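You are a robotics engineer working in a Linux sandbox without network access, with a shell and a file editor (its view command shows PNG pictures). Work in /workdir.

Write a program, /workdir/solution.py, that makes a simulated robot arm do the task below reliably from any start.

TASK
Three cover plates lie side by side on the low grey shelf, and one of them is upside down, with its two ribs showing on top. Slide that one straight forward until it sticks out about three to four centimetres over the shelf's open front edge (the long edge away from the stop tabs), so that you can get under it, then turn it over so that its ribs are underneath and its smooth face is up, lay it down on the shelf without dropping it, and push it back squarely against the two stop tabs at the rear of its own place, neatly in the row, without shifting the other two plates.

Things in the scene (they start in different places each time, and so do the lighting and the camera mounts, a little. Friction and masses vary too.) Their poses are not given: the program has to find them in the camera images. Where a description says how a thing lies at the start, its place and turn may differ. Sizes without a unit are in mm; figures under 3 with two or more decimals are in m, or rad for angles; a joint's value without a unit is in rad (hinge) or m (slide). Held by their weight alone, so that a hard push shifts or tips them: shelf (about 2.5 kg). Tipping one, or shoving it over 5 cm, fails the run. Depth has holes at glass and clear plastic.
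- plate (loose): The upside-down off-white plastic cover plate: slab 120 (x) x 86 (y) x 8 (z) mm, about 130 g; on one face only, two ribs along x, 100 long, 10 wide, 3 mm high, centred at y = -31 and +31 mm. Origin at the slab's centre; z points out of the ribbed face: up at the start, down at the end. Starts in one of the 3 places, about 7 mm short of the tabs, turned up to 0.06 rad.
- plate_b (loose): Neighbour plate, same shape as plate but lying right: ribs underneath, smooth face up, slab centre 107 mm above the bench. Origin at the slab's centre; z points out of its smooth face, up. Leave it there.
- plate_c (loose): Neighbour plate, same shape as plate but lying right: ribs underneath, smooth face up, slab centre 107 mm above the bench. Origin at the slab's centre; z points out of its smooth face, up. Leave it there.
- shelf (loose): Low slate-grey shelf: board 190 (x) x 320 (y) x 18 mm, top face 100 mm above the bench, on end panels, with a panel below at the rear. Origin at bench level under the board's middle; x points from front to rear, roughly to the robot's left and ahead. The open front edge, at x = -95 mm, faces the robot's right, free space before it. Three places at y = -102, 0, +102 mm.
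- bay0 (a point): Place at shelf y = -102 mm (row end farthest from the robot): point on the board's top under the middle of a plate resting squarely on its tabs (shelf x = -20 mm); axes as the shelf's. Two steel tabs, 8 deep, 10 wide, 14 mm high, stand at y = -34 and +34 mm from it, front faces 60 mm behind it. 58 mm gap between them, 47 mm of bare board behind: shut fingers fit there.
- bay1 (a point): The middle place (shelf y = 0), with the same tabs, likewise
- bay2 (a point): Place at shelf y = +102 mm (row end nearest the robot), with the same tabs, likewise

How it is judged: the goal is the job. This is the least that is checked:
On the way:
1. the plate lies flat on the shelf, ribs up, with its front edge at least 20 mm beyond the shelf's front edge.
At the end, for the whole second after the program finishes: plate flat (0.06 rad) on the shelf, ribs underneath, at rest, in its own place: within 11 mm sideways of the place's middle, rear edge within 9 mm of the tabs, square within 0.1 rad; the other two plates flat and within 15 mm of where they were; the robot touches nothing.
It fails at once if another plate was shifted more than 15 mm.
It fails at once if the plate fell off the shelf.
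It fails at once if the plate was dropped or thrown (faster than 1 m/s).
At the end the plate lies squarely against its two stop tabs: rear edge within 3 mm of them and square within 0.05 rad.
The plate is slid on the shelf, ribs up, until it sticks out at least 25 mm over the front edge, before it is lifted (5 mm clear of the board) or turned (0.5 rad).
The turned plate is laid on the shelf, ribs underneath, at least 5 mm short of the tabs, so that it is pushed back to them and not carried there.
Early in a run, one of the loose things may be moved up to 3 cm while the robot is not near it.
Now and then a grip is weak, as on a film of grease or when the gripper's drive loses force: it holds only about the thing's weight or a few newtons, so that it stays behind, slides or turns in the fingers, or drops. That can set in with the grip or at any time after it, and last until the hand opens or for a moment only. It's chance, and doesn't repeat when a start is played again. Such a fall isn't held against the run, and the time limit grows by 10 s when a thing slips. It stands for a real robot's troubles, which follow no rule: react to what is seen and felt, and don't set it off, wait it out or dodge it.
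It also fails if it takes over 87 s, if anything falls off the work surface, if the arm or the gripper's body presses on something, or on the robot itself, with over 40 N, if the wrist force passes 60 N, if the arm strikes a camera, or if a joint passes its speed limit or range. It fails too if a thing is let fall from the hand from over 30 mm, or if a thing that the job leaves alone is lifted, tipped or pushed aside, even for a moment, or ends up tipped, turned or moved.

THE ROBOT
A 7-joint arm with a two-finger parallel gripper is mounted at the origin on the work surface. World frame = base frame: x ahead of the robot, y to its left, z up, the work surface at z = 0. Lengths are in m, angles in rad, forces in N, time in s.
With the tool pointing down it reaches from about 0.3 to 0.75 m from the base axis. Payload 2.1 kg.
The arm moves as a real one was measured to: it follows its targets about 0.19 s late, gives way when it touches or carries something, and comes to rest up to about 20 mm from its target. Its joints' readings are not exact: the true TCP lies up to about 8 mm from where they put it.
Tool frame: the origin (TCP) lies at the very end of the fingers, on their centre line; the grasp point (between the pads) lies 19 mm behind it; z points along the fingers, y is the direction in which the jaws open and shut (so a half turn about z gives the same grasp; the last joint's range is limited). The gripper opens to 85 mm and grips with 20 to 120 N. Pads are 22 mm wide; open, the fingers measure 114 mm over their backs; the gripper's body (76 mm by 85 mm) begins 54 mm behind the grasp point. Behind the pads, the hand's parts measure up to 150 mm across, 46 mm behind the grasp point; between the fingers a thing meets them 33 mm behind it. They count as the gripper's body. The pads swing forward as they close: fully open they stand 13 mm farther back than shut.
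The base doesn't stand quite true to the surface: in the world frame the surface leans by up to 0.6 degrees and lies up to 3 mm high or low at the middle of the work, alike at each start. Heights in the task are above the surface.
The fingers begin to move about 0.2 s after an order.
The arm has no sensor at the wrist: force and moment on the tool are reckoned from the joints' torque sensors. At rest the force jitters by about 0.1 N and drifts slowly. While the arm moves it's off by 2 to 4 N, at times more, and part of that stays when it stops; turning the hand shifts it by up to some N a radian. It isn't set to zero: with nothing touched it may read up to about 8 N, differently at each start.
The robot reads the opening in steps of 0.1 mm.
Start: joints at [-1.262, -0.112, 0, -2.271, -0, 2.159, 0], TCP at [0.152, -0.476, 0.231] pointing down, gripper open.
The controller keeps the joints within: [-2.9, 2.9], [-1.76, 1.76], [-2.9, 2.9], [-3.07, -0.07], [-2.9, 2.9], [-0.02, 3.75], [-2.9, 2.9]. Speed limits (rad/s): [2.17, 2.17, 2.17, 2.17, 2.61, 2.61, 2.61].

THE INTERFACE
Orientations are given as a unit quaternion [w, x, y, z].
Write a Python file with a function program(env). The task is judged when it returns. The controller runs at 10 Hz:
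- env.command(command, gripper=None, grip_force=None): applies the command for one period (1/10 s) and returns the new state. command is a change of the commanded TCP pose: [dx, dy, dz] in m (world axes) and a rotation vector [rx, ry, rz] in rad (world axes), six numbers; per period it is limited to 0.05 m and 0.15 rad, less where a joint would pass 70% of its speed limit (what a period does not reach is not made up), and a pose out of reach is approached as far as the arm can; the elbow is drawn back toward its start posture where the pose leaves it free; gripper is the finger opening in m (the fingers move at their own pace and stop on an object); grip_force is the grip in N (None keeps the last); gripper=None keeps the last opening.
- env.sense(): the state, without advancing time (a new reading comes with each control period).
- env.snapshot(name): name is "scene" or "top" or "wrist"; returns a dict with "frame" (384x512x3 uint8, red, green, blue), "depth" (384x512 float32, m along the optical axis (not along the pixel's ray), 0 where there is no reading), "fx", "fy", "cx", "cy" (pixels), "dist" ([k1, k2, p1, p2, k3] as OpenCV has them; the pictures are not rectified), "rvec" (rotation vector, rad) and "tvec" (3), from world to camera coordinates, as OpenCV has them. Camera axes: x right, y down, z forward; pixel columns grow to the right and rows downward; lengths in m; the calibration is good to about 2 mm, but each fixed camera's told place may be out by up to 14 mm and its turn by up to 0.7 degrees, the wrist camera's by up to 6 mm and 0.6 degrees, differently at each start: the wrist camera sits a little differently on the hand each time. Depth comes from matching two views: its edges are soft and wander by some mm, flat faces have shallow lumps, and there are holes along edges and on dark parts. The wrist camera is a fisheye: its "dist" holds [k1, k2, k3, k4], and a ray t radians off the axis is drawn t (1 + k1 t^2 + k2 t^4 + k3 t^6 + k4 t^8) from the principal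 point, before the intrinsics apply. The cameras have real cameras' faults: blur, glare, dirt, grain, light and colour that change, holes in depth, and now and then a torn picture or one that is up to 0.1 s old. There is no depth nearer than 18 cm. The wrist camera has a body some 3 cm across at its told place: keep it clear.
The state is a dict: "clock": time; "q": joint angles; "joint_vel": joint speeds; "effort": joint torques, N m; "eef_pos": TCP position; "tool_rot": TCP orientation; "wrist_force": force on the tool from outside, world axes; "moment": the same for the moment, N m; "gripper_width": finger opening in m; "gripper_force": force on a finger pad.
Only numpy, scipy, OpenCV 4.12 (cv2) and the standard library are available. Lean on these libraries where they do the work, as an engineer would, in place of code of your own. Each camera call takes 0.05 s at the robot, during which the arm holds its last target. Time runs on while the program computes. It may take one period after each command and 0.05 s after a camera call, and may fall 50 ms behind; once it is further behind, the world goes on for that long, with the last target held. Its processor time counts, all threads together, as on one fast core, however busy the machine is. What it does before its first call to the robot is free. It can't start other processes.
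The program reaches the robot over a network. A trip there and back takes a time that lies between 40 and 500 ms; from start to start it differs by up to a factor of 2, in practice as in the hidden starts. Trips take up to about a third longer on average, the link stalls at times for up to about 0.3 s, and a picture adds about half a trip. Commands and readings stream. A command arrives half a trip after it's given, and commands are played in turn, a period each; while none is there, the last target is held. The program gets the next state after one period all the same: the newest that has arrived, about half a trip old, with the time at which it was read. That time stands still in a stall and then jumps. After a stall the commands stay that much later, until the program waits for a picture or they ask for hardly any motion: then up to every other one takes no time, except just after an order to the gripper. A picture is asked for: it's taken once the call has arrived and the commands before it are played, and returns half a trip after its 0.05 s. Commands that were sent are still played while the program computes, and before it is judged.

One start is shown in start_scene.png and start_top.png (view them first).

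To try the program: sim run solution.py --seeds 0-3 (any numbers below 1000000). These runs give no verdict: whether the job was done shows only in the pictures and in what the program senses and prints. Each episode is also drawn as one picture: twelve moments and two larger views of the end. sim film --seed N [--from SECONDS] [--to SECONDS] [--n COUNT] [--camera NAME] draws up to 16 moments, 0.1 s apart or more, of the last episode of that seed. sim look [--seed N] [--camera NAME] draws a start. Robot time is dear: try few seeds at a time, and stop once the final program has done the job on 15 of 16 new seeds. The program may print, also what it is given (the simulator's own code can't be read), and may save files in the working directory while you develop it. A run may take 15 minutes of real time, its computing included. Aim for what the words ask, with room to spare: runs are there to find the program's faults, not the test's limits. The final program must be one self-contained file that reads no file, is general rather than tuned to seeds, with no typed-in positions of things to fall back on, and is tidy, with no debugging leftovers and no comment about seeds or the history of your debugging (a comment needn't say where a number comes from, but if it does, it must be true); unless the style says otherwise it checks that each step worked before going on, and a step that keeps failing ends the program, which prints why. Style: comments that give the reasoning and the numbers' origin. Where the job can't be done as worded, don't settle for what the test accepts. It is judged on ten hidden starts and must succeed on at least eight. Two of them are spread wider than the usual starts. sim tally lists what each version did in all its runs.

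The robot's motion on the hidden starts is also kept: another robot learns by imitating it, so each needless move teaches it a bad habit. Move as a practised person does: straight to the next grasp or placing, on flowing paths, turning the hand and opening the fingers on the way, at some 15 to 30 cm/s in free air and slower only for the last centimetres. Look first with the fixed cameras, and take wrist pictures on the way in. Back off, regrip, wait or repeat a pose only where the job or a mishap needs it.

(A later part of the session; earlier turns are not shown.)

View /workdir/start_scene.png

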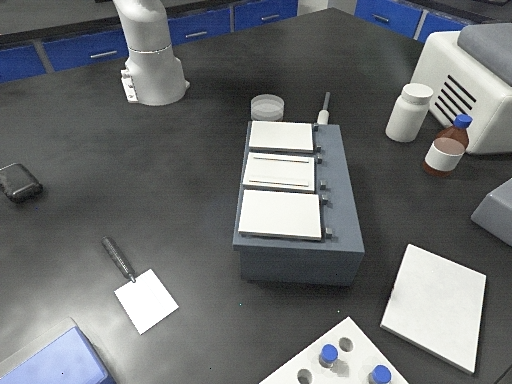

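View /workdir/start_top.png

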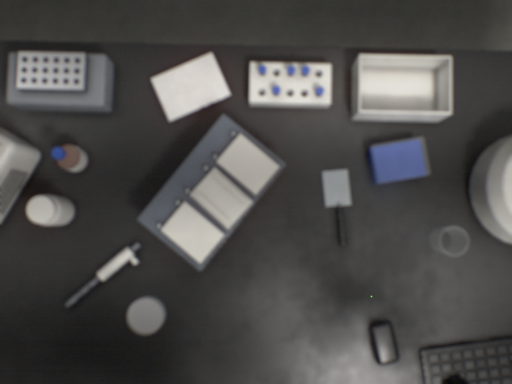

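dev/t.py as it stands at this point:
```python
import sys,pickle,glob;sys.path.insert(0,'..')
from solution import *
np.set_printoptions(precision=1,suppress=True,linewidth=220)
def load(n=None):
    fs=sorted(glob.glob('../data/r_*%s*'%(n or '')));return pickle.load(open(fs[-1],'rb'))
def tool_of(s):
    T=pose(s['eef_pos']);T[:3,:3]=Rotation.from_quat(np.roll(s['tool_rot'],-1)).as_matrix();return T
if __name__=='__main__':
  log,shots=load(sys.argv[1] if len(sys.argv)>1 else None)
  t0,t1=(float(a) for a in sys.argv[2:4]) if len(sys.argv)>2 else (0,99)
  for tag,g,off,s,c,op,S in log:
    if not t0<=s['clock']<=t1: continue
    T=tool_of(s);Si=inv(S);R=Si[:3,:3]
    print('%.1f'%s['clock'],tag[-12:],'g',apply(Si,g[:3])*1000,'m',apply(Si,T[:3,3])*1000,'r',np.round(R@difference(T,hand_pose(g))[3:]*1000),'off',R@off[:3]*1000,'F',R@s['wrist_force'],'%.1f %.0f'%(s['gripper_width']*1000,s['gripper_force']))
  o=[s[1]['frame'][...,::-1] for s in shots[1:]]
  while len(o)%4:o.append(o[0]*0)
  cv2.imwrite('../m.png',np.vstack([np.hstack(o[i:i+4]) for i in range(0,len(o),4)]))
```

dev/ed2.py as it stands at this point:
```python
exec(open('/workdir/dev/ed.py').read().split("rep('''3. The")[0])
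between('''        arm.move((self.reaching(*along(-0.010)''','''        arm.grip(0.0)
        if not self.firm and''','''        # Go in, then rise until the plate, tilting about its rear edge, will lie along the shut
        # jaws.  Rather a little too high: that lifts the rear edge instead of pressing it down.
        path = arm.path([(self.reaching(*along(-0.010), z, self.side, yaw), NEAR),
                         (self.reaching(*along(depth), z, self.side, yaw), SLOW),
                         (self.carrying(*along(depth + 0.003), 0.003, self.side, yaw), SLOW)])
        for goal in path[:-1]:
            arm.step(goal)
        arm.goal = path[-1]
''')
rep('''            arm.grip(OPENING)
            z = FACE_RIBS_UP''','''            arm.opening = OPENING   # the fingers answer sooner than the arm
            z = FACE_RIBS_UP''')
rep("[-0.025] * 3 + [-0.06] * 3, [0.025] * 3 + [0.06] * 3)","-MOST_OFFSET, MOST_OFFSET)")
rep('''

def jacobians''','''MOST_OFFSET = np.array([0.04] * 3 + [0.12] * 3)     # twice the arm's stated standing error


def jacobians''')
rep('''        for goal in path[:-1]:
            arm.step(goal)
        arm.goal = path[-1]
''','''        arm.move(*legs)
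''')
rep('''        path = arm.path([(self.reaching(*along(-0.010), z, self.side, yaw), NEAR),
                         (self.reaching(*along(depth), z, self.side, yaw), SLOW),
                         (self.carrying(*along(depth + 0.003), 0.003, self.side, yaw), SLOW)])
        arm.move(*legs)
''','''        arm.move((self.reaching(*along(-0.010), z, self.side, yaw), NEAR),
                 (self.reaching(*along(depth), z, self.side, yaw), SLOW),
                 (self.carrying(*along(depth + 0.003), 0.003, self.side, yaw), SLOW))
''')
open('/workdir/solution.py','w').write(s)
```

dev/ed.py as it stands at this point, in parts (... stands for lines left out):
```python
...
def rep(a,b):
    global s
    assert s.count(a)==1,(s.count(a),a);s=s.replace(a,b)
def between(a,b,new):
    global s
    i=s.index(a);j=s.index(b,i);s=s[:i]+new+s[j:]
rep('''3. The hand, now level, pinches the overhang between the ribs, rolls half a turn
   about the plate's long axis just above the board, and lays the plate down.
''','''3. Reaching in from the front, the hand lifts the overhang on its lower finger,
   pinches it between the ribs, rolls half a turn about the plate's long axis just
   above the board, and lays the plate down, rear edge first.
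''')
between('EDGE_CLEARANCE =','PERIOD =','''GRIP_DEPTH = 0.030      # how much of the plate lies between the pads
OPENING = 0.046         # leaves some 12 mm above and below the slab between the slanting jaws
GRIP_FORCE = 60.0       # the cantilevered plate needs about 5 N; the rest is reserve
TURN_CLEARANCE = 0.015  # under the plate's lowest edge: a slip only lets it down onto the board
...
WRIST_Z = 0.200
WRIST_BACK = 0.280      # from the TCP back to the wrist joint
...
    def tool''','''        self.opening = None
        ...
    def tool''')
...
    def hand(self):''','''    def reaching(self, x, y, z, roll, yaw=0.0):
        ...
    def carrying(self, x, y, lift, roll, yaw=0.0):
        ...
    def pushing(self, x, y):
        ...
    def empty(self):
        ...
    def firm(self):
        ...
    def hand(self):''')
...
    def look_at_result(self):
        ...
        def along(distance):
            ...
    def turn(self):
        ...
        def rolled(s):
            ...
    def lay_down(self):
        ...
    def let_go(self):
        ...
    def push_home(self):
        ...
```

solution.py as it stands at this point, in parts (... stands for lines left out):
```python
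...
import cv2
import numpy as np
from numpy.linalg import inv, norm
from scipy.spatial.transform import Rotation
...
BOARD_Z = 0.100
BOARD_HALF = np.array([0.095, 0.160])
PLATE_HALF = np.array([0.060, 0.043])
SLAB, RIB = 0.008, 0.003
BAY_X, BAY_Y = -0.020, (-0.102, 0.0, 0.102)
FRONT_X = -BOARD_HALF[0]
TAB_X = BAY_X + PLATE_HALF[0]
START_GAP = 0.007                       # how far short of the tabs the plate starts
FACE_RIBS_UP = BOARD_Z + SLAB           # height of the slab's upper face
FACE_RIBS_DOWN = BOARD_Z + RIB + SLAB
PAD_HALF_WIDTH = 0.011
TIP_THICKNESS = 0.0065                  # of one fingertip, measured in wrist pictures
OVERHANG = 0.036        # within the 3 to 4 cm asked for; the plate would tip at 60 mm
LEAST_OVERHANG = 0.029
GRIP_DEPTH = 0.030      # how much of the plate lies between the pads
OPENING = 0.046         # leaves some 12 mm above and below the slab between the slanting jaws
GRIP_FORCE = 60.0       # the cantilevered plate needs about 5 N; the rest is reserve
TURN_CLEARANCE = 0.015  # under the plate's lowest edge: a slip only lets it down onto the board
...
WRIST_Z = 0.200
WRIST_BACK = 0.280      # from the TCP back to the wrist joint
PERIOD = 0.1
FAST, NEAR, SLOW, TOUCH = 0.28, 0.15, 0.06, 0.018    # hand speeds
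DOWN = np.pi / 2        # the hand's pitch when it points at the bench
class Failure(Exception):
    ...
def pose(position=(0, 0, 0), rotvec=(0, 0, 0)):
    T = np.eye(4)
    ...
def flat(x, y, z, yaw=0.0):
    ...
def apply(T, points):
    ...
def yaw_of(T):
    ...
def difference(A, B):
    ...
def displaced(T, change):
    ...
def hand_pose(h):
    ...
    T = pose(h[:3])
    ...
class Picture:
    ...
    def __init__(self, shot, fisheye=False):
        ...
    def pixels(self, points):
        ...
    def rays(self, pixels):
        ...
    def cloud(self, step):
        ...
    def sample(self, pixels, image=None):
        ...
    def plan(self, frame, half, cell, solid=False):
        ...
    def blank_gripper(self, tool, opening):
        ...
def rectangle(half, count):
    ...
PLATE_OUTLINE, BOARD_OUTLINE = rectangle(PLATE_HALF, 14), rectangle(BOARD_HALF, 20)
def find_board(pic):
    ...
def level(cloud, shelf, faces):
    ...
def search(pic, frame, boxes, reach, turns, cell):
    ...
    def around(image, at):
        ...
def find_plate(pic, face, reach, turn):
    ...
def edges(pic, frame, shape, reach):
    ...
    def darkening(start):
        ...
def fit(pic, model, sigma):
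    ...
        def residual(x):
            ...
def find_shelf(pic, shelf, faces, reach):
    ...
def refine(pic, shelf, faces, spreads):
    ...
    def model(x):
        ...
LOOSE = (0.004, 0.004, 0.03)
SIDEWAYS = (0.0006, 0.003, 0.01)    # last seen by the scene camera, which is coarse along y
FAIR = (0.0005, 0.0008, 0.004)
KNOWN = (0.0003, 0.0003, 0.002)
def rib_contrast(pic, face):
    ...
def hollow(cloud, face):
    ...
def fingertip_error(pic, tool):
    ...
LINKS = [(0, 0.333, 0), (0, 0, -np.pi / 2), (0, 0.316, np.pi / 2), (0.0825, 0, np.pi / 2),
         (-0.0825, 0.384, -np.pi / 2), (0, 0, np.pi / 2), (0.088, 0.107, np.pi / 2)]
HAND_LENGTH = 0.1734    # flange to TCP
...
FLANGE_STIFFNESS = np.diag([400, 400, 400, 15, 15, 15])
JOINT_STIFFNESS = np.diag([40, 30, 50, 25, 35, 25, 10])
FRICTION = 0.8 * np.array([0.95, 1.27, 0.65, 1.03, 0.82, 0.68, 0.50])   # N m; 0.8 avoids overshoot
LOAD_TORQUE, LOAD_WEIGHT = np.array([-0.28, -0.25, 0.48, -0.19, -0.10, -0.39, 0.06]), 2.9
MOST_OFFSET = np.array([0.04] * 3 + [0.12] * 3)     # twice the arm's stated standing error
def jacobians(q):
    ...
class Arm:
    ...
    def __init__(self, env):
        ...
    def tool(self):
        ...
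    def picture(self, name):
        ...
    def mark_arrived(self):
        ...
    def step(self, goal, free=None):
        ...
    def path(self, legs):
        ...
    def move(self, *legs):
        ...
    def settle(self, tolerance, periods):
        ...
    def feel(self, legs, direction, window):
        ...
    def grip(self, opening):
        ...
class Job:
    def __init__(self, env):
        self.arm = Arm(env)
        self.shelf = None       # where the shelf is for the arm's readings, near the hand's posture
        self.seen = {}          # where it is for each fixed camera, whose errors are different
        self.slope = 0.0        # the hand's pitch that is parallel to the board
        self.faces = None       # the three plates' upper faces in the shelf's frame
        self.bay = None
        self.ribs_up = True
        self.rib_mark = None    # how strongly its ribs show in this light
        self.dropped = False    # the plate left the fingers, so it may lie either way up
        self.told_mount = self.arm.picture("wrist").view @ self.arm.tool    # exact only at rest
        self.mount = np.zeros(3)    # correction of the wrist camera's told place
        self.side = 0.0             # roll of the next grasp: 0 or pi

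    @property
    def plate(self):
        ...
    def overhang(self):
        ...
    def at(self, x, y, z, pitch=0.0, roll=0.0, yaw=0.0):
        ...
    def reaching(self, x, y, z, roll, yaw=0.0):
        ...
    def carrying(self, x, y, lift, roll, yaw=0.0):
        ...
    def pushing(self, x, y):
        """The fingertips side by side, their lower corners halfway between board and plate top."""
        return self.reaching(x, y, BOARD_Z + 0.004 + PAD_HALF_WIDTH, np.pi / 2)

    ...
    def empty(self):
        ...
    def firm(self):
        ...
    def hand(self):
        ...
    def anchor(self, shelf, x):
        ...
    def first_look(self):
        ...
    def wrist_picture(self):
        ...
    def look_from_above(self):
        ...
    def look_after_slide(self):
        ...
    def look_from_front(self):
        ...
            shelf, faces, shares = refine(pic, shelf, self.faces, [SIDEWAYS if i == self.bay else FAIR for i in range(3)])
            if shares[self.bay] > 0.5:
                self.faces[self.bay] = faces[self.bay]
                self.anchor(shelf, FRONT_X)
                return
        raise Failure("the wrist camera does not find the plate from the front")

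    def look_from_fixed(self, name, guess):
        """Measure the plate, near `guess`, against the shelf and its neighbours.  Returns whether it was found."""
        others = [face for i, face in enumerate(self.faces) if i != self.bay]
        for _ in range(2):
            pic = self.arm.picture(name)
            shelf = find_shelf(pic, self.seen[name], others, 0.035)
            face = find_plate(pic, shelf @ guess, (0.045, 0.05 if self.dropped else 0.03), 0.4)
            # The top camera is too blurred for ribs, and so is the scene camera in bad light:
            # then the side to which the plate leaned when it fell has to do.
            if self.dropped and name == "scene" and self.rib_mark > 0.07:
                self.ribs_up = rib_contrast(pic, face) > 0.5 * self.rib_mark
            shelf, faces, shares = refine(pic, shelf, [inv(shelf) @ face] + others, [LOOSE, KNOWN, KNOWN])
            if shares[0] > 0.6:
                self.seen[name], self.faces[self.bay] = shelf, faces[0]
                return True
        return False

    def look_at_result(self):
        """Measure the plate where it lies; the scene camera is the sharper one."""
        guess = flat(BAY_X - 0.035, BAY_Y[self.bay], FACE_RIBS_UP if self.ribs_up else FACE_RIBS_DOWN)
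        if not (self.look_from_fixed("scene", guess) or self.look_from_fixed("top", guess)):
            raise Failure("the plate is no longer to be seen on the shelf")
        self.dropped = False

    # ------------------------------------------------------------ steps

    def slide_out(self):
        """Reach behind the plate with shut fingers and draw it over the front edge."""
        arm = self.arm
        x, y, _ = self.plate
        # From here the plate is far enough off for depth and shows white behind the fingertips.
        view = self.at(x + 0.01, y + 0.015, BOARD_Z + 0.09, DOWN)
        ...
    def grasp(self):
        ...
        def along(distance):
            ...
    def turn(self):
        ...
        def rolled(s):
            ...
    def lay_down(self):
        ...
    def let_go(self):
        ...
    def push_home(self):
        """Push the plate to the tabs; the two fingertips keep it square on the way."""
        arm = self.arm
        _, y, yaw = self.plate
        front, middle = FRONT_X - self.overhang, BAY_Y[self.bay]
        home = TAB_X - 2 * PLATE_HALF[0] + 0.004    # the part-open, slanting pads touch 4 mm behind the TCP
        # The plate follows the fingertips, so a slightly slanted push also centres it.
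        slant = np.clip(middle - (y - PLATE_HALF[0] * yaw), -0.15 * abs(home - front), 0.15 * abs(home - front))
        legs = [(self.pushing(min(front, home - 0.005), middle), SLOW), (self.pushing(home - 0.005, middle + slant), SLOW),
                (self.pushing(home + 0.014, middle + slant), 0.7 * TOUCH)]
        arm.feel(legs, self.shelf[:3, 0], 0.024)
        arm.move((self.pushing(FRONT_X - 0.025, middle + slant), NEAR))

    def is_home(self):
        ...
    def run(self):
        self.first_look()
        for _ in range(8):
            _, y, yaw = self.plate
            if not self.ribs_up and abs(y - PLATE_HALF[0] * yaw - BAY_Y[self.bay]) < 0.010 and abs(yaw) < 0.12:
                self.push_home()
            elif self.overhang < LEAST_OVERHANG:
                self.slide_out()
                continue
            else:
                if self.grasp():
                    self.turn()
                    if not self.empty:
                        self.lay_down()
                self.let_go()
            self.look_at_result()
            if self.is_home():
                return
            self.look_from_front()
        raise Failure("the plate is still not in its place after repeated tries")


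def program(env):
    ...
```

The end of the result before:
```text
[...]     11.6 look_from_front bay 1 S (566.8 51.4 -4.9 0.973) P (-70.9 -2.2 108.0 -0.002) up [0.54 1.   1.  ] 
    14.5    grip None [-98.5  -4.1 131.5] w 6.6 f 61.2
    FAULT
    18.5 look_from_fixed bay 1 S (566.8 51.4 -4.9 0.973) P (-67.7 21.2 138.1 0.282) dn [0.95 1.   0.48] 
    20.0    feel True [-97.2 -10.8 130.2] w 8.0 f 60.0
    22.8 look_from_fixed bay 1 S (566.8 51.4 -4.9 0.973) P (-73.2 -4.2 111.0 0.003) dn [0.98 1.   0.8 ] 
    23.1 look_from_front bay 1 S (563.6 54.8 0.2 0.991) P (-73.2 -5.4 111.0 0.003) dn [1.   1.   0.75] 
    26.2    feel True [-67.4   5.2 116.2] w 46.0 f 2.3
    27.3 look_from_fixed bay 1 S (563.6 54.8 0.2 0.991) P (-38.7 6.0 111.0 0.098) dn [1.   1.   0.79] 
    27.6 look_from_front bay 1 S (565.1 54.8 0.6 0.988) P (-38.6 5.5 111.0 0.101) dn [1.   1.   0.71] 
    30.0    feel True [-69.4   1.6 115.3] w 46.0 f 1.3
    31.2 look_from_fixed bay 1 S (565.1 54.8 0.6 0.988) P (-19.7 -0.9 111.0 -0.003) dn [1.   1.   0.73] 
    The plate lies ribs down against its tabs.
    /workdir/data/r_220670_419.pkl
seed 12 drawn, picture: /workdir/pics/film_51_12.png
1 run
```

```bash
cd /workdir; sim tally | tail -3; sim film --seed 12 --from 15.5 --to 27 --n 16 --camera scene; cd dev; python3 t.py 220670 23 27
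```

View /workdir/m.png

```text
version 10, dev/faulty.py: 1 runs, on seeds 9; peak wrist force 9 N, highest fall 0 mm, largest shift of a thing to be left alone 0 mm
version 11, dev/faulty.py: 1 runs, on seeds 12; peak wrist force 9 N, highest fall 0 mm, largest shift of a thing to be left alone 8 mm
The program as it stands hasn't run.
picture: /workdir/pics/part_1_12.png
23.2 sh_home.feel g [-150.    -1.9  109.9] m [-150.4   -3.7  109.1] r [-1.  4. -7.] off [-0.4  0.3  2.3] F [ 2.6  1.5 -0.2] 46.0 0
23.3 sh_home.feel g [-149.6   -1.8  110. ] m [-150.4   -3.6  109.1] r [-1.  4. -8.] off [-0.4 -0.   2.2] F [ 2.5  1.2 -0.2] 46.0 0
23.4 sh_home.feel g [-147.7   -1.6  110.6] m [-150.3   -3.5  109.1] r [-1.  4. -9.] off [-0.5 -0.3  2. ] F [ 2.3  1.2 -0.4] 46.0 0
23.5 sh_home.feel g [-143.9   -1.2  111.8] m [-149.5   -3.   109.4] r [ -2.   4. -11.] off [-0.5 -0.5  1.9] F [ 2.   1.  -0.3] 46.0 0
23.6 sh_home.feel g [-138.6   -0.6  113.2] m [-147.4   -2.4  110. ] r [ -2.   3. -12.] off [-0.4 -0.6  1.9] F [ 1.8  1.1 -0.6] 46.0 0
23.7 sh_home.feel g [-132.8    0.   114.3] m [-142.5   -0.6  111. ] r [-3.  0. -6.] off [-0.4 -0.6  1.8] F [ 2.6  0.5 -0.9] 46.0 0
23.8 sh_home.feel g [-126.9    0.7  114.9] m [-137.8    1.1  112.2] r [-4. -3.  1.] off [-0.5 -0.5  1.6] F [ 3.3  0.2 -1.4] 46.0 0
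23.9 sh_home.feel g [-121.     1.3  115. ] m [-132.2    1.6  113.7] r [-6. -5.  5.] off [-0.7 -0.2  1.5] F [ 3.8  0.4 -1. ] 46.0 0
24.0 sh_home.feel g [-115.     1.9  115. ] m [-127.5    1.4  114.8] r [-8. -7.  7.] off [-0.8 -0.1  1.5] F [ 3.6  0.1 -1.7] 46.0 0
24.1 sh_home.feel g [-109.     2.6  115. ] m [-122.8    1.1  115.7] r [-9. -9.  7.] off [-0.5  0.   1.6] F [ 3.4  0.2 -1.6] 46.0 0
24.2 sh_home.feel g [-103.1    3.2  115. ] m [-117.2    1.1  116.2] r [-10. -10.   5.] off [-0.6 -0.   1.8] F [ 3.3  0.9 -1. ] 46.0 0
24.3 sh_home.feel g [-97.1   3.9 115. ] m [-111.5    1.4  116.3] r [-9. -9.  3.] off [-0.6 -0.2  1.9] F [ 2.8  1.2 -0.3] 46.0 0
24.4 sh_home.feel g [-91.3   4.5 115. ] m [-105.5    2.   116.2] r [-8. -9.  3.] off [-0.7 -0.3  2.1] F [ 2.8  0.4 -0.1] 46.0 0
24.5 sh_home.feel g [-86.   5. 115.] m [-98.8   2.6 116.3] r [-8. -8.  2.] off [-0.8 -0.5  2.2] F [ 2.7 -0.   0.5] 46.0 0
24.6 sh_home.feel g [-82.1   5.4 115. ] m [-93.2   3.3 116.3] r [-7. -7.  2.] off [-0.8 -0.6  2.3] F [2.6 0.4 0.8] 46.0 0
24.7 sh_home.feel g [-79.6   5.5 115. ] m [-87.6   4.2 116.3] r [-6. -6.  2.] off [-0.8 -0.7  2.5] F [3.2 0.7 2.1] 46.0 0
24.8 sh_home.feel g [-78.1   5.6 115. ] m [-82.6   4.9 116.3] r [-5. -5.  3.] off [-0.8 -0.7  2.6] F [3.3 0.8 2.2] 46.0 0
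24.9 sh_home.feel g [-76.8   5.6 115. ] m [-79.9   5.3 116.3] r [-4. -5.  3.] off [-0.8 -0.7  2.8] F [3.5 0.6 2. ] 46.0 1
25.0 sh_home.feel g [-75.6   5.6 115. ] m [-77.8   5.5 116.3] r [-4. -5.  3.] off [-0.8 -0.7  3. ] F [3.5 0.6 1.8] 46.0 1
25.1 sh_home.feel g [-74.3   5.6 115. ] m [-76.9   5.5 116.3] r [-4. -5.  3.] off [-0.8 -0.7  3.1] F [3.1 0.8 1.8] 46.0 1
25.2 sh_home.feel g [-73.1   5.6 115. ] m [-76.3   5.4 116.3] r [-4. -5.  2.] off [-0.8 -0.7  3.3] F [3.1 0.8 1.8] 46.0 1
25.3 sh_home.feel g [-71.8   5.6 115. ] m [-75.6   5.2 116.2] r [-3. -5.  1.] off [-0.8 -0.8  3.4] F [2.6 0.9 1.8] 46.0 1
25.4 sh_home.feel g [-70.5   5.6 115. ] m [-74.6   5.2 116.2] r [-3. -5. -0.] off [-0.8 -0.8  3.6] F [2.6 1.4 1.5] 46.0 1
25.5 sh_home.feel g [-69.3   5.6 115. ] m [-73.4   5.2 116.2] r [-3. -5. -1.] off [-0.8 -0.9  3.7] F [2.4 0.9 1.6] 46.0 1
25.6 sh_home.feel g [-68.    5.6 115. ] m [-71.7   5.3 116.2] r [-3. -5. -1.] off [-0.8 -0.9  3.8] F [3.1 1.3 2.1] 46.0 1
25.7 sh_home.feel g [-66.8   5.6 115. ] m [-70.3   5.6 116.2] r [-3. -4. -1.] off [-0.8 -0.9  4. ] F [3.  1.6 2.5] 46.0 1
25.8 sh_home.feel g [-65.5   5.6 115. ] m [-69.1   5.7 116.2] r [-3. -4. -1.] off [-0.8 -0.9  4.1] F [3.1 1.9 2.5] 46.0 1
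25.9 sh_home.feel g [-64.3   5.6 115. ] m [-68.1   5.9 116.2] r [-2. -4. -1.] off [-0.8 -0.9  4.2] F [3.2 2.1 2.4] 46.0 1
26.0 sh_home.feel g [-63.2   5.6 115. ] m [-67.5   5.6 116.2] r [-3. -4. -1.] off [-0.8 -0.8  4.4] F [1.6 2.6 3.5] 46.0 2
26.1 sh_home.feel g [-62.4   5.6 115. ] m [-67.4   5.5 116.2] r [-3. -3. -1.] off [-0.8 -0.8  4.5] F [1.2 2.7 3.9] 46.0 2
26.2 sh_home.feel g [-62.1   5.6 115. ] m [-67.4   5.2 116.2] r [-3. -3. -2.] off [-0.8 -0.9  4.6] F [0.5 2.5 4.1] 46.0 2
26.3 push_home g [-67.4   5.6 115. ] m [-67.3   5.1 116.1] r [-4. -3. -2.] off [-0.8 -0.9  4.8] F [-0.4  2.7  4.3] 46.0 3
26.4 push_home g [-68.6   5.6 115. ] m [-67.3   5.  116.1] r [-4. -2. -2.] off [-0.8 -1.   5. ] F [-0.5  2.6  4.9] 46.0 3
26.5 push_home g [-73.6   5.6 115. ] m [-67.3   5.  116.1] r [-4. -2. -2.] off [-0.8 -1.1  5.2] F [0.1 2.9 4.6] 46.0 3
26.6 push_home g [-83.6   5.6 115. ] m [-67.8   4.9 115.9] r [-4. -2. -2.] off [-0.8 -1.2  5.3] F [4.  2.  4.7] 46.0 2
26.7 push_home g [-96.8   5.6 115. ] m [-69.3   5.4 115.9] r [-4. -2.  1.] off [-0.7 -1.3  5.4] F [5.8 1.9 4.3] 46.0 1
26.8 push_home g [-108.7    5.6  115. ] m [-74.2   5.8 115.9] r [-4. -1.  6.] off [-0.4 -1.2  5.5] F [6.5 1.8 3. ] 46.0 1
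26.9 push_home g [-116.2    5.6  115. ] m [-85.9   5.3 115.8] r [-4.  3.  8.] off [-0.  -1.2  5.5] F [5.6 1.7 3. ] 46.0 1
27.0 push_home g [-119.4    5.6  115. ] m [-100.7    4.6  113.6] r [-4. 11.  5.] off [ 0.2 -1.2  5.6] F [4.9 2.1 0.1] 46.0 0
```

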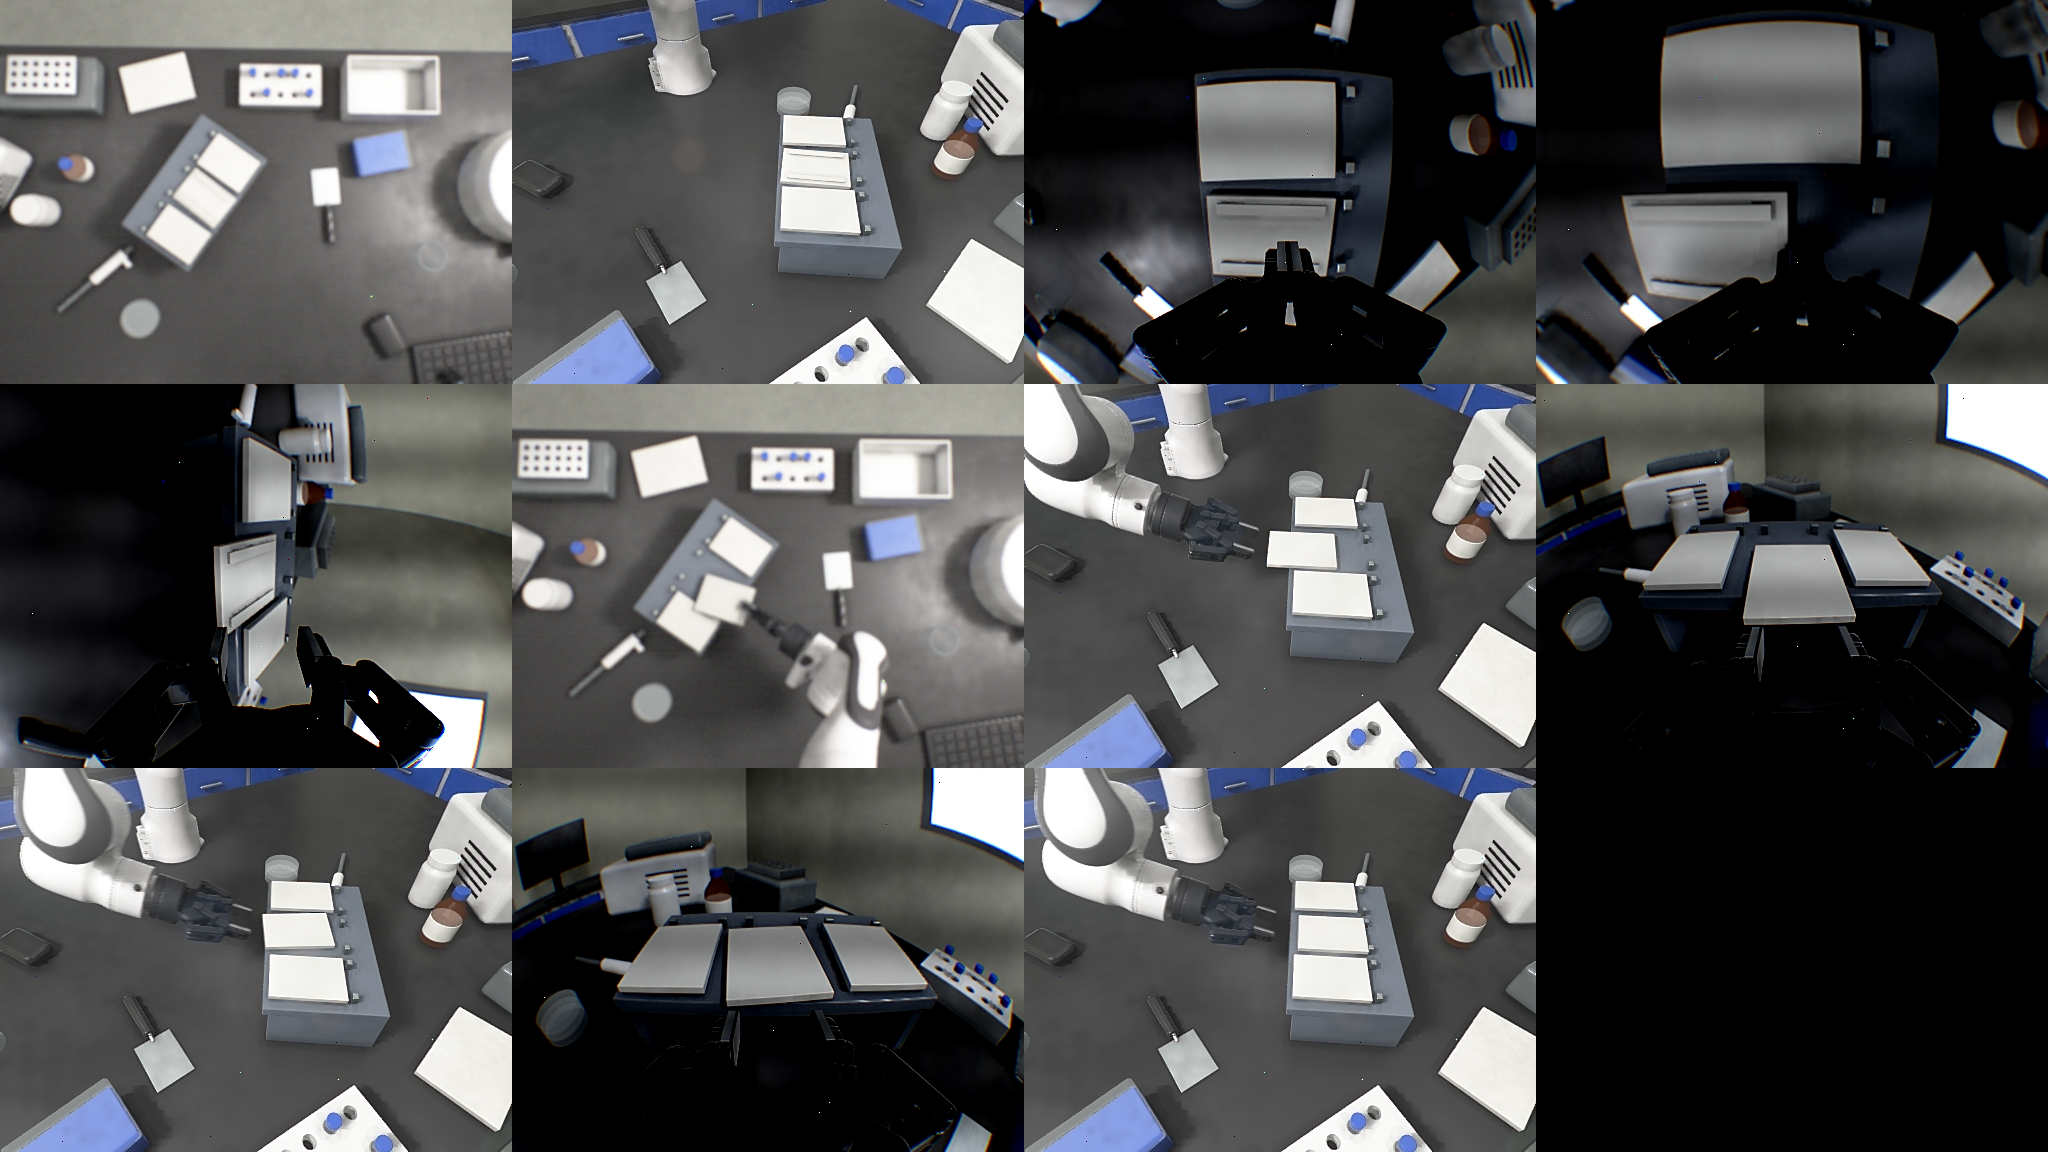

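```bash
cd /workdir; cat > dev/ed3.py <<'E'
exec(open('/workdir/dev/ed.py').read().split("rep('''3. The")[0])
between('    def look_from_fixed','    def look_at_result','''    def look_from_fixed(self, name, guess):
        """Measure the plate, near `guess`, against the shelf and its neighbours; False if not found."""
        for _ in range(2):
            pic = self.arm.picture(name)
            shelf = find_shelf(pic, self.seen[name], self.faces[:self.bay] + self.faces[self.bay + 1:], 0.035)
            face = find_plate(pic, shelf @ guess, (0.045, 0.05 if self.dropped else 0.03), 0.4)
            faces, spreads = list(self.faces), [KNOWN] * 3
            faces[self.bay], spreads[self.bay] = inv(shelf) @ face, LOOSE
            shelf, faces, shares = refine(pic, shelf, faces, spreads)
            if shares[self.bay] < 0.6:
                continue
            if name == "scene":     # the sharper camera
                # A neighbour that does not fit has been moved, and would skew later looks.
                moved = [i for i in range(3) if i != self.bay and shares[i] < 0.85]
                for i in moved:
                    faces[i], spreads[i] = inv(shelf) @ find_plate(pic, shelf @ faces[i], (0.033, 0.015), 0.15), LOOSE
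                if moved:
                    shelf, faces, _ = refine(pic, shelf, faces, spreads)
                self.faces = faces
                # In light too bad for ribs, the side to which the plate leaned when it fell has to do.
                if self.dropped and self.rib_mark > 0.07:
                    self.ribs_up = rib_contrast(pic, shelf @ faces[self.bay]) > 0.5 * self.rib_mark
            self.seen[name], self.faces[self.bay] = shelf, faces[self.bay]
            return True
        return False

''')
rep("Measure the plate where it lies; the scene camera is the sharper one.","Measure the plate where it lies.")
rep('''        return self.reaching(x, y, BOARD_Z + 0.004 + PAD_HALF_WIDTH, np.pi / 2)''','''        return self.reaching(x, y, self.push_z, np.pi / 2)''')
rep('''        self.side = 0.0             # roll of the next grasp: 0 or pi
''','''        self.side = 0.0             # roll of the next grasp: 0 or pi
        self.push_z = BOARD_Z + 0.004 + PAD_HALF_WIDTH
''')
rep('''        arm.feel(legs, self.shelf[:3, 0], 0.024)
        arm.move((self.pushing(FRONT_X - 0.025, middle + slant), NEAR))
''','''        arm.feel(legs, self.shelf[:3, 0], 0.034)
        reached = self.hand[0]
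        arm.move((self.pushing(FRONT_X - 0.025, middle + slant), NEAR))
        self.look_at_result()
        # If another push is needed, learn from this one.
        if reached > FRONT_X - self.overhang + 0.012:   # the fingertips rode over the plate
            self.push_z -= 0.003
        elif reached < FRONT_X + 0.010:                 # they caught on the board's edge
            self.push_z += 0.003
''')
rep('''                self.let_go()
            self.look_at_result()
''','''                self.let_go()
                self.look_at_result()
''')
open('/workdir/solution.py','w').write(s)
E
python3 dev/ed3.py
cat > dev/touch.py <<'E'

_feel=Arm.feel
def _tfeel(s,legs,d,w):
    r=_feel(s,legs,d,w)
    if w>0.03:
        j=s.env.job;x,y,z=j.hand;p=s.goal[4]-j.slope
        t=_feel(s,[(j.at(x-.004,y,z,p,np.pi/2),TOUCH),(j.at(x-.004,y,z,p,np.pi/2)+[0,0,1e-4,0,0,0],.0002),(j.at(x-.004,y,z-.016,p,np.pi/2),.008)],np.array([0,0,-1.]),.017)
        print('BOARD TOUCH',t,'pushed at',round(z*1000,1),'touch',np.round(j.hand*1000,1))
        s.move((j.at(x,y,z,p,np.pi/2),SLOW))
    return r
Arm.feel=_tfeel
E
(cat solution.py dev/tail.py dev/touch.py) > dev/faulty.py; sim run dev/faulty.py --seeds 12,15,16 | tee -a dev/runs.txt;  (cat solution.py dev/tail.py dev/touch.py dev/fault.py; echo "FAULT=(1.5,0.025,4,False)") > dev/faulty.py; sim run dev/faulty.py --seeds 13 | tee -a dev/runs.txt
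```

```text
seed 12: ran (30.23 s, 0.46 s of it while the program computed)
  peaks (forces smoothed over 0.04 s; joint_speed as a share of its limit): {'wrist_N': 9.14, 'joint_speed': 0.5}
  printed:
    0.7 first_look bay 1 S (575.1 55.6 -11.7 0.960) P (-27.5 -0.8 108.0 -0.054) up [1. 1. 1.] 
    4.4 look_from_above bay 1 S (579.2 48.1 2.2 0.971) P (-27.6 -1.5 108.0 -0.049) up [1. 1.] [ 1.   2.2 -0.4]
    6.7    feel True [50.7 -3.5 99.7] w -0.0 f 3.9
    8.8 look_after_slide bay 1 S (579.3 48.0 2.0 0.971) P (-71.5 -2.4 108.0 -0.002) up [0.84 1.  ] [ 0.9  2.1 -0.7]
    11.7 look_from_front bay 1 S (567.0 51.9 -5.1 0.976) P (-71.2 -2.4 108.0 -0.002) up [0.54 1.   1.  ] 
    14.6    grip None [-98.5  -4.2 131.2] w 6.7 f 60.2
    18.7 look_from_fixed bay 1 S (567.0 51.9 -5.1 0.976) P (-66.7 4.4 136.8 -0.022) dn [1.   0.96 1.  ] 
    19.8    feel True [-97.4  -6.4 130.6] w 6.7 f 60.3
    22.6 look_from_fixed bay 1 S (567.0 51.9 -5.1 0.976) P (-75.5 -3.3 111.0 -0.006) dn [1. 1. 1.] 
    22.9 look_from_front bay 1 S (569.7 56.8 -3.1 0.988) P (-75.5 -3.8 111.0 -0.007) dn [1. 1. 1.] 
    BOARD TOUCH True pushed at 115.0 touch [-80.3   3.4 108.8]
    27.8    feel True [-78.7   3.5 109.4] w 46.0 f 0.3
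    28.8 look_from_fixed bay 1 S (569.7 56.8 -3.1 0.988) P (-19.7 0.1 111.0 -0.001) dn [1. 1. 1.] 
    The plate lies ribs down against its tabs.
    /workdir/data/r_220750_349.pkl
seed 15: ran (29.31 s, 0.44 s of it while the program computed)
  peaks (forces smoothed over 0.04 s; joint_speed as a share of its limit): {'wrist_N': 8.34, 'joint_speed': 0.48}
  printed:
    0.5 first_look bay 0 S (537.8 -69.4 -8.5 1.011) P (-26.6 -102.2 108.0 -0.048) up [1. 1. 1.] 
    3.5 look_from_above bay 0 S (542.8 -76.0 1.7 1.027) P (-27.1 -103.7 108.0 -0.048) up [0.87 1.   1.  ] [-4.2  3.5 -0.5]
    5.9    feel True [  51.1 -105.4  100.2] w -0.0 f 1.5
    8.3 look_after_slide bay 0 S (542.7 -75.9 2.0 1.027) P (-74.6 -105.7 108.0 -0.016) up [0.64 1.  ] [-4.1  3.5 -0.2]
    11.2 look_from_front bay 0 S (533.9 -69.6 -7.2 1.033) P (-74.0 -105.2 108.0 -0.011) up [1.   0.98 0.95] 
    14.1    grip None [-101.7 -105.1  131.1] w 6.6 f 60.1
    17.6 look_from_fixed bay 0 S (533.9 -69.6 -7.2 1.033) P (-62.5 -99.8 138.2 -0.020) dn [0.96 1.   1.  ] 
    18.5    feel True [-101.3 -103.7  132.2] w 6.6 f 60.1
    21.2 look_from_fixed bay 0 S (533.9 -69.6 -7.2 1.033) P (-72.1 -103.1 111.0 0.004) dn [1. 1. 1.] 
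    21.4 look_from_front bay 0 S (534.2 -70.3 -4.2 1.040) P (-72.0 -104.0 111.0 0.001) dn [1.   1.   0.98] 
    BOARD TOUCH True pushed at 115.0 touch [-79.  -99.9 108.4]
    26.9    feel True [ -77.2 -101.6  110.7] w 46.0 f 0.0
    27.9 look_from_fixed bay 0 S (534.2 -70.3 -4.2 1.040) P (-19.9 -99.8 111.0 -0.000) dn [1. 1. 1.] 
    The plate lies ribs down against its tabs.
    /workdir/data/r_220751_177.pkl
seed 16: ran (29.42 s, 0.4 s of it while the program computed)
  peaks (forces smoothed over 0.04 s; joint_speed as a share of its limit): {'wrist_N': 9.66, 'joint_speed': 0.5}
  printed:
    0.5 first_look bay 2 S (550.4 -30.1 -13.0 1.203) P (-26.6 104.0 108.0 -0.026) up [1. 1. 1.] 
    3.6 look_from_above bay 2 S (550.2 -41.8 0.3 1.216) P (-26.9 101.7 108.0 -0.030) up [1.] [-0.   6.6 -1.2]
    5.6    feel True [ 51.3 100.3 101.7] w 0.0 f 5.1
    7.5 look_after_slide bay 2 S (549.1 -41.5 2.0 1.216) P (-70.3 118.3 108.0 -0.028) up [0.64] [0.1 7.1 0.8]
    10.3 look_from_front bay 2 S (534.8 -40.6 -3.6 1.214) P (-70.2 119.3 108.0 -0.023) up [0.   0.21 0.83] 
    13.1    grip None [-97.5 119.1 132.1] w 8.5 f 58.6
    16.9 look_from_fixed bay 2 S (534.8 -40.6 -3.6 1.214) P (-59.2 131.5 139.0 0.065) dn [1.   1.   0.95] 
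    18.7    feel True [-96.7  75.4 122.8] w 7.3 f 60.7
    21.2 look_from_fixed bay 2 S (534.8 -40.6 -3.6 1.214) P (-65.3 98.8 111.0 -0.031) dn [1. 1. 1.] 
    21.4 look_from_front bay 2 S (539.9 -37.4 -2.2 1.220) P (-65.0 98.1 111.0 -0.028) dn [0.91 1.   1.  ] 
    BOARD TOUCH True pushed at 115.0 touch [-78.2 104.2 107.6]
    27.0    feel True [-77.2 103.8 109.9] w 46.0 f 0.0
    28.0 look_from_fixed bay 2 S (539.9 -37.4 -2.2 1.220) P (-19.8 102.2 111.0 0.006) dn [1. 1. 1.] 
    The plate lies ribs down against its tabs.
    /workdir/data/r_220750_230.pkl
seed 12 drawn, picture: /workdir/pics/film_54_12.png
seed 15 drawn, picture: /workdir/pics/film_54_15.png
seed 16 drawn, picture: /workdir/pics/film_54_16.png
3 run
seed 13: ran (30.94 s, 0.45 s of it while the program computed)
  peaks (forces smoothed over 0.04 s; joint_speed as a share of its limit): {'wrist_N': 9.24, 'joint_speed': 0.52}
  printed:
    0.6 first_look bay 1 S (611.7 53.9 -2.9 0.986) P (-27.9 1.8 108.0 -0.061) up [1.   1.   0.95] 
    4.2 look_from_above bay 1 S (621.6 46.7 1.1 1.002) P (-28.1 2.8 108.0 -0.061) up [1. 1.] [ 4.1  3.8 -0.9]
    6.7    feel True [ 50.1   0.6 100.8] w 0.0 f 2.9
    8.9 look_after_slide bay 1 S (621.1 46.9 1.9 1.002) P (-69.5 1.6 108.0 0.013) up [1. 1.] [4.2 4.  0.1]
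    11.8 look_from_front bay 1 S (608.8 51.7 -5.1 1.014) P (-69.3 1.6 108.0 0.011) up [0.5  0.96 1.  ] 
    14.8    grip None [-97.   -0.6 130.6] w 6.7 f 60.0
    FAULT
    19.1 look_from_fixed bay 1 S (608.8 51.7 -5.1 1.014) P (-67.3 33.1 141.4 -0.047) dn [1.   0.73 0.43] 
    20.7    feel True [-95.2 -34.5 125. ] w 9.3 f 58.4
    23.5 look_from_fixed bay 1 S (608.8 51.7 -5.1 1.014) P (-71.9 -2.6 111.0 -0.085) dn [1.   1.   0.96] 
    23.9 look_from_front bay 1 S (611.8 53.5 -2.6 1.008) P (-71.8 -2.7 111.0 -0.084) dn [1.   1.   0.98] 
    BOARD TOUCH True pushed at 115.0 touch [-78.6  -2.3 115.6]
    28.4    feel True [-77.4  -2.7 115.4] w 46.0 f 1.9
    29.5 look_from_fixed bay 1 S (611.8 53.5 -2.6 1.008) P (-19.3 1.0 111.0 -0.003) dn [1.   1.   0.96] 
    The plate lies ribs down against its tabs.
    /workdir/data/r_220778_107.pkl
seed 13 drawn, picture: /workdir/pics/film_55_13.png
1 run
```

```bash
cd /workdir/dev; sim tally | tail -3; cat rp.py; python3 rp.py 220750_230
```

View /workdir/m.png

```text
version 12, dev/faulty.py: 3 runs, on seeds 12,15-16; peak wrist force 10 N, highest fall 0 mm, largest shift of a thing to be left alone 0 mm
version 13, dev/faulty.py: 1 runs, on seeds 13; peak wrist force 9 N, highest fall 1 mm, largest shift of a thing to be left alone 12 mm
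The program as it stands hasn't run.
# replay the looks of logged runs and draw the fits
from t import *
import solution,copy,time
def _f(T): return '(%.1f %.1f %.1f %.3f)'%(*(T[:3,3]*1000),yaw_of(T))
rf=solution.refine;last={}
def ref2(pic,sh,fa,sp):
    r=rf(pic,sh,fa,sp);last.update(pic=pic,r=r,init=(sh,fa));return r
solution.refine=ref2
class E:
    def __init__(s,shots,k):s.shots=shots;s.k=k;s.n=0
    def sense(s):return s.shots[s.k][2]
    def snapshot(s,n):
        if n=='top' and s.shots[s.k][0]!='top':return s.shots[s.k-1][1]
        s.n+=1
        if s.n>1: raise Failure('again')
        return s.shots[s.k][1]
def replay(name,only=None):
    log,shots=load(name);o=[]
    for k,(n,sh,st,tag,i,vs) in enumerate(shots):
        if (n=='top' and tag=='first_look') or tag in('init','extra') or (only and not any(w in tag for w in only)):continue
        j=Job.__new__(Job);j.arm=Arm(E(shots,k));vars(j).update(copy.deepcopy(vs));a=()
        if tag=='look_from_fixed': a=(n,apply(inv(j.shelf),st['eef_pos'])[2]-.107 if n=='top' else 0)
        t=time.process_time()
        try:r=getattr(j,tag)(*a);r='ok'
        except Failure as x:r=x
        t=time.process_time()-t
        pic=last['pic'];S,F,shares=last['r']
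        print(name,k,tag,r,'%.2f'%t,_f(S),np.round(difference(S,flat(0,0,0,yaw_of(S)))[3:5]*1000),_f(j.faces[j.bay]),np.array(shares)*100,j.mount*1000)
        im=(255*(sh['frame'][...,::-1]/255.)**.8).astype(np.uint8);im[np.isnan(pic.grey),0]//=2;z=1.3 if n=='wrist' else 2.4 if n=='scene' else 3
        im=cv2.resize(im,None,fx=z,fy=z,interpolation=cv2.INTER_CUBIC)
        for (S_,F_),col in((last['init'],(255,160,0)),((S,F),(0,0,255))):
            for f,shp in[(S_@flat(0,0,.1),BOARD_OUTLINE)]+[(S_@f,PLATE_OUTLINE) for f in F_]:
                for u in (pic.pixels(apply(f,shp[0]))+.5)*z-.5:
                    if abs(u).max()<5000: cv2.circle(im,(int(round(u[0])),int(round(u[1]))),1,col,-1)
        c=(pic.pixels(apply(S,(-.02,0,.1)))*z).round()+.5 if n!='wrist' else np.array([332.5,249.5])
        o.append(cv2.getRectSubPix(im,(500,500),tuple(c)))
    return o
if __name__=='__main__':
    only=[a[1:] for a in sys.argv[1:] if a[0]=='+'];names=[a for a in sys.argv[1:] if a[0]!='+'] or [None]
    o=sum((replay(n,only) for n in names),[])
    while len(o)%4:o.append(o[0]*0)
    cv2.imwrite('../m.png',np.vstack([np.hstack(o[i:i+4]) for i in range(0,len(o),4)]))
220750_230 2 first_look ok 0.23 (550.8 -29.3 -13.0 1.203) [ 8. -3.] (-26.6 104.0 108.0 -0.026) [100. 100. 100.] [0. 0. 0.]
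220750_230 3 look_from_above ok 0.04 (550.3 -43.5 1.1 1.216) [-17.  -2.] (-26.9 101.7 108.0 -0.030) [100.] [-0.   6.6 -1.2]
220750_230 4 look_after_slide ok 0.02 (548.2 -38.7 3.0 1.231) [-1.  0.] (-70.3 118.3 108.0 -0.028) [64.1] [0.1 7.1 0.8]
220750_230 5 look_from_front ok 0.04 (532.8 -42.0 -6.9 1.214) [-14.  20.] (-70.2 119.3 108.0 -0.023) [ 0.  20.8 83. ] [0.1 7.1 0.8]
Traceback (most recent call last):
  File "/workdir/dev/rp.py", line 40, in <module>
    o=sum((replay(n,only) for n in names),[])
  File "/workdir/dev/rp.py", line 40, in <genexpr>
    o=sum((replay(n,only) for n in names),[])
           ~~~~~~^^^^^^^^
  File "/workdir/dev/rp.py", line 24, in replay
    try:r=getattr(j,tag)(*a);r='ok'
          ~~~~~~~~~~~~~~^^^^
  File "/workdir/dev/../solution.py", line 731, in look_from_fixed
    face = find_plate(pic, shelf @ guess, (0.045, 0.05 if self.dropped else 0.03), 0.4)
                           ~~~~~~^~~~~~~
ValueError: matmul: Input operand 1 does not have enough dimensions (has 0, gufunc core with signature (n?,k),(k,m?)->(n?,m?) requires 1)
```

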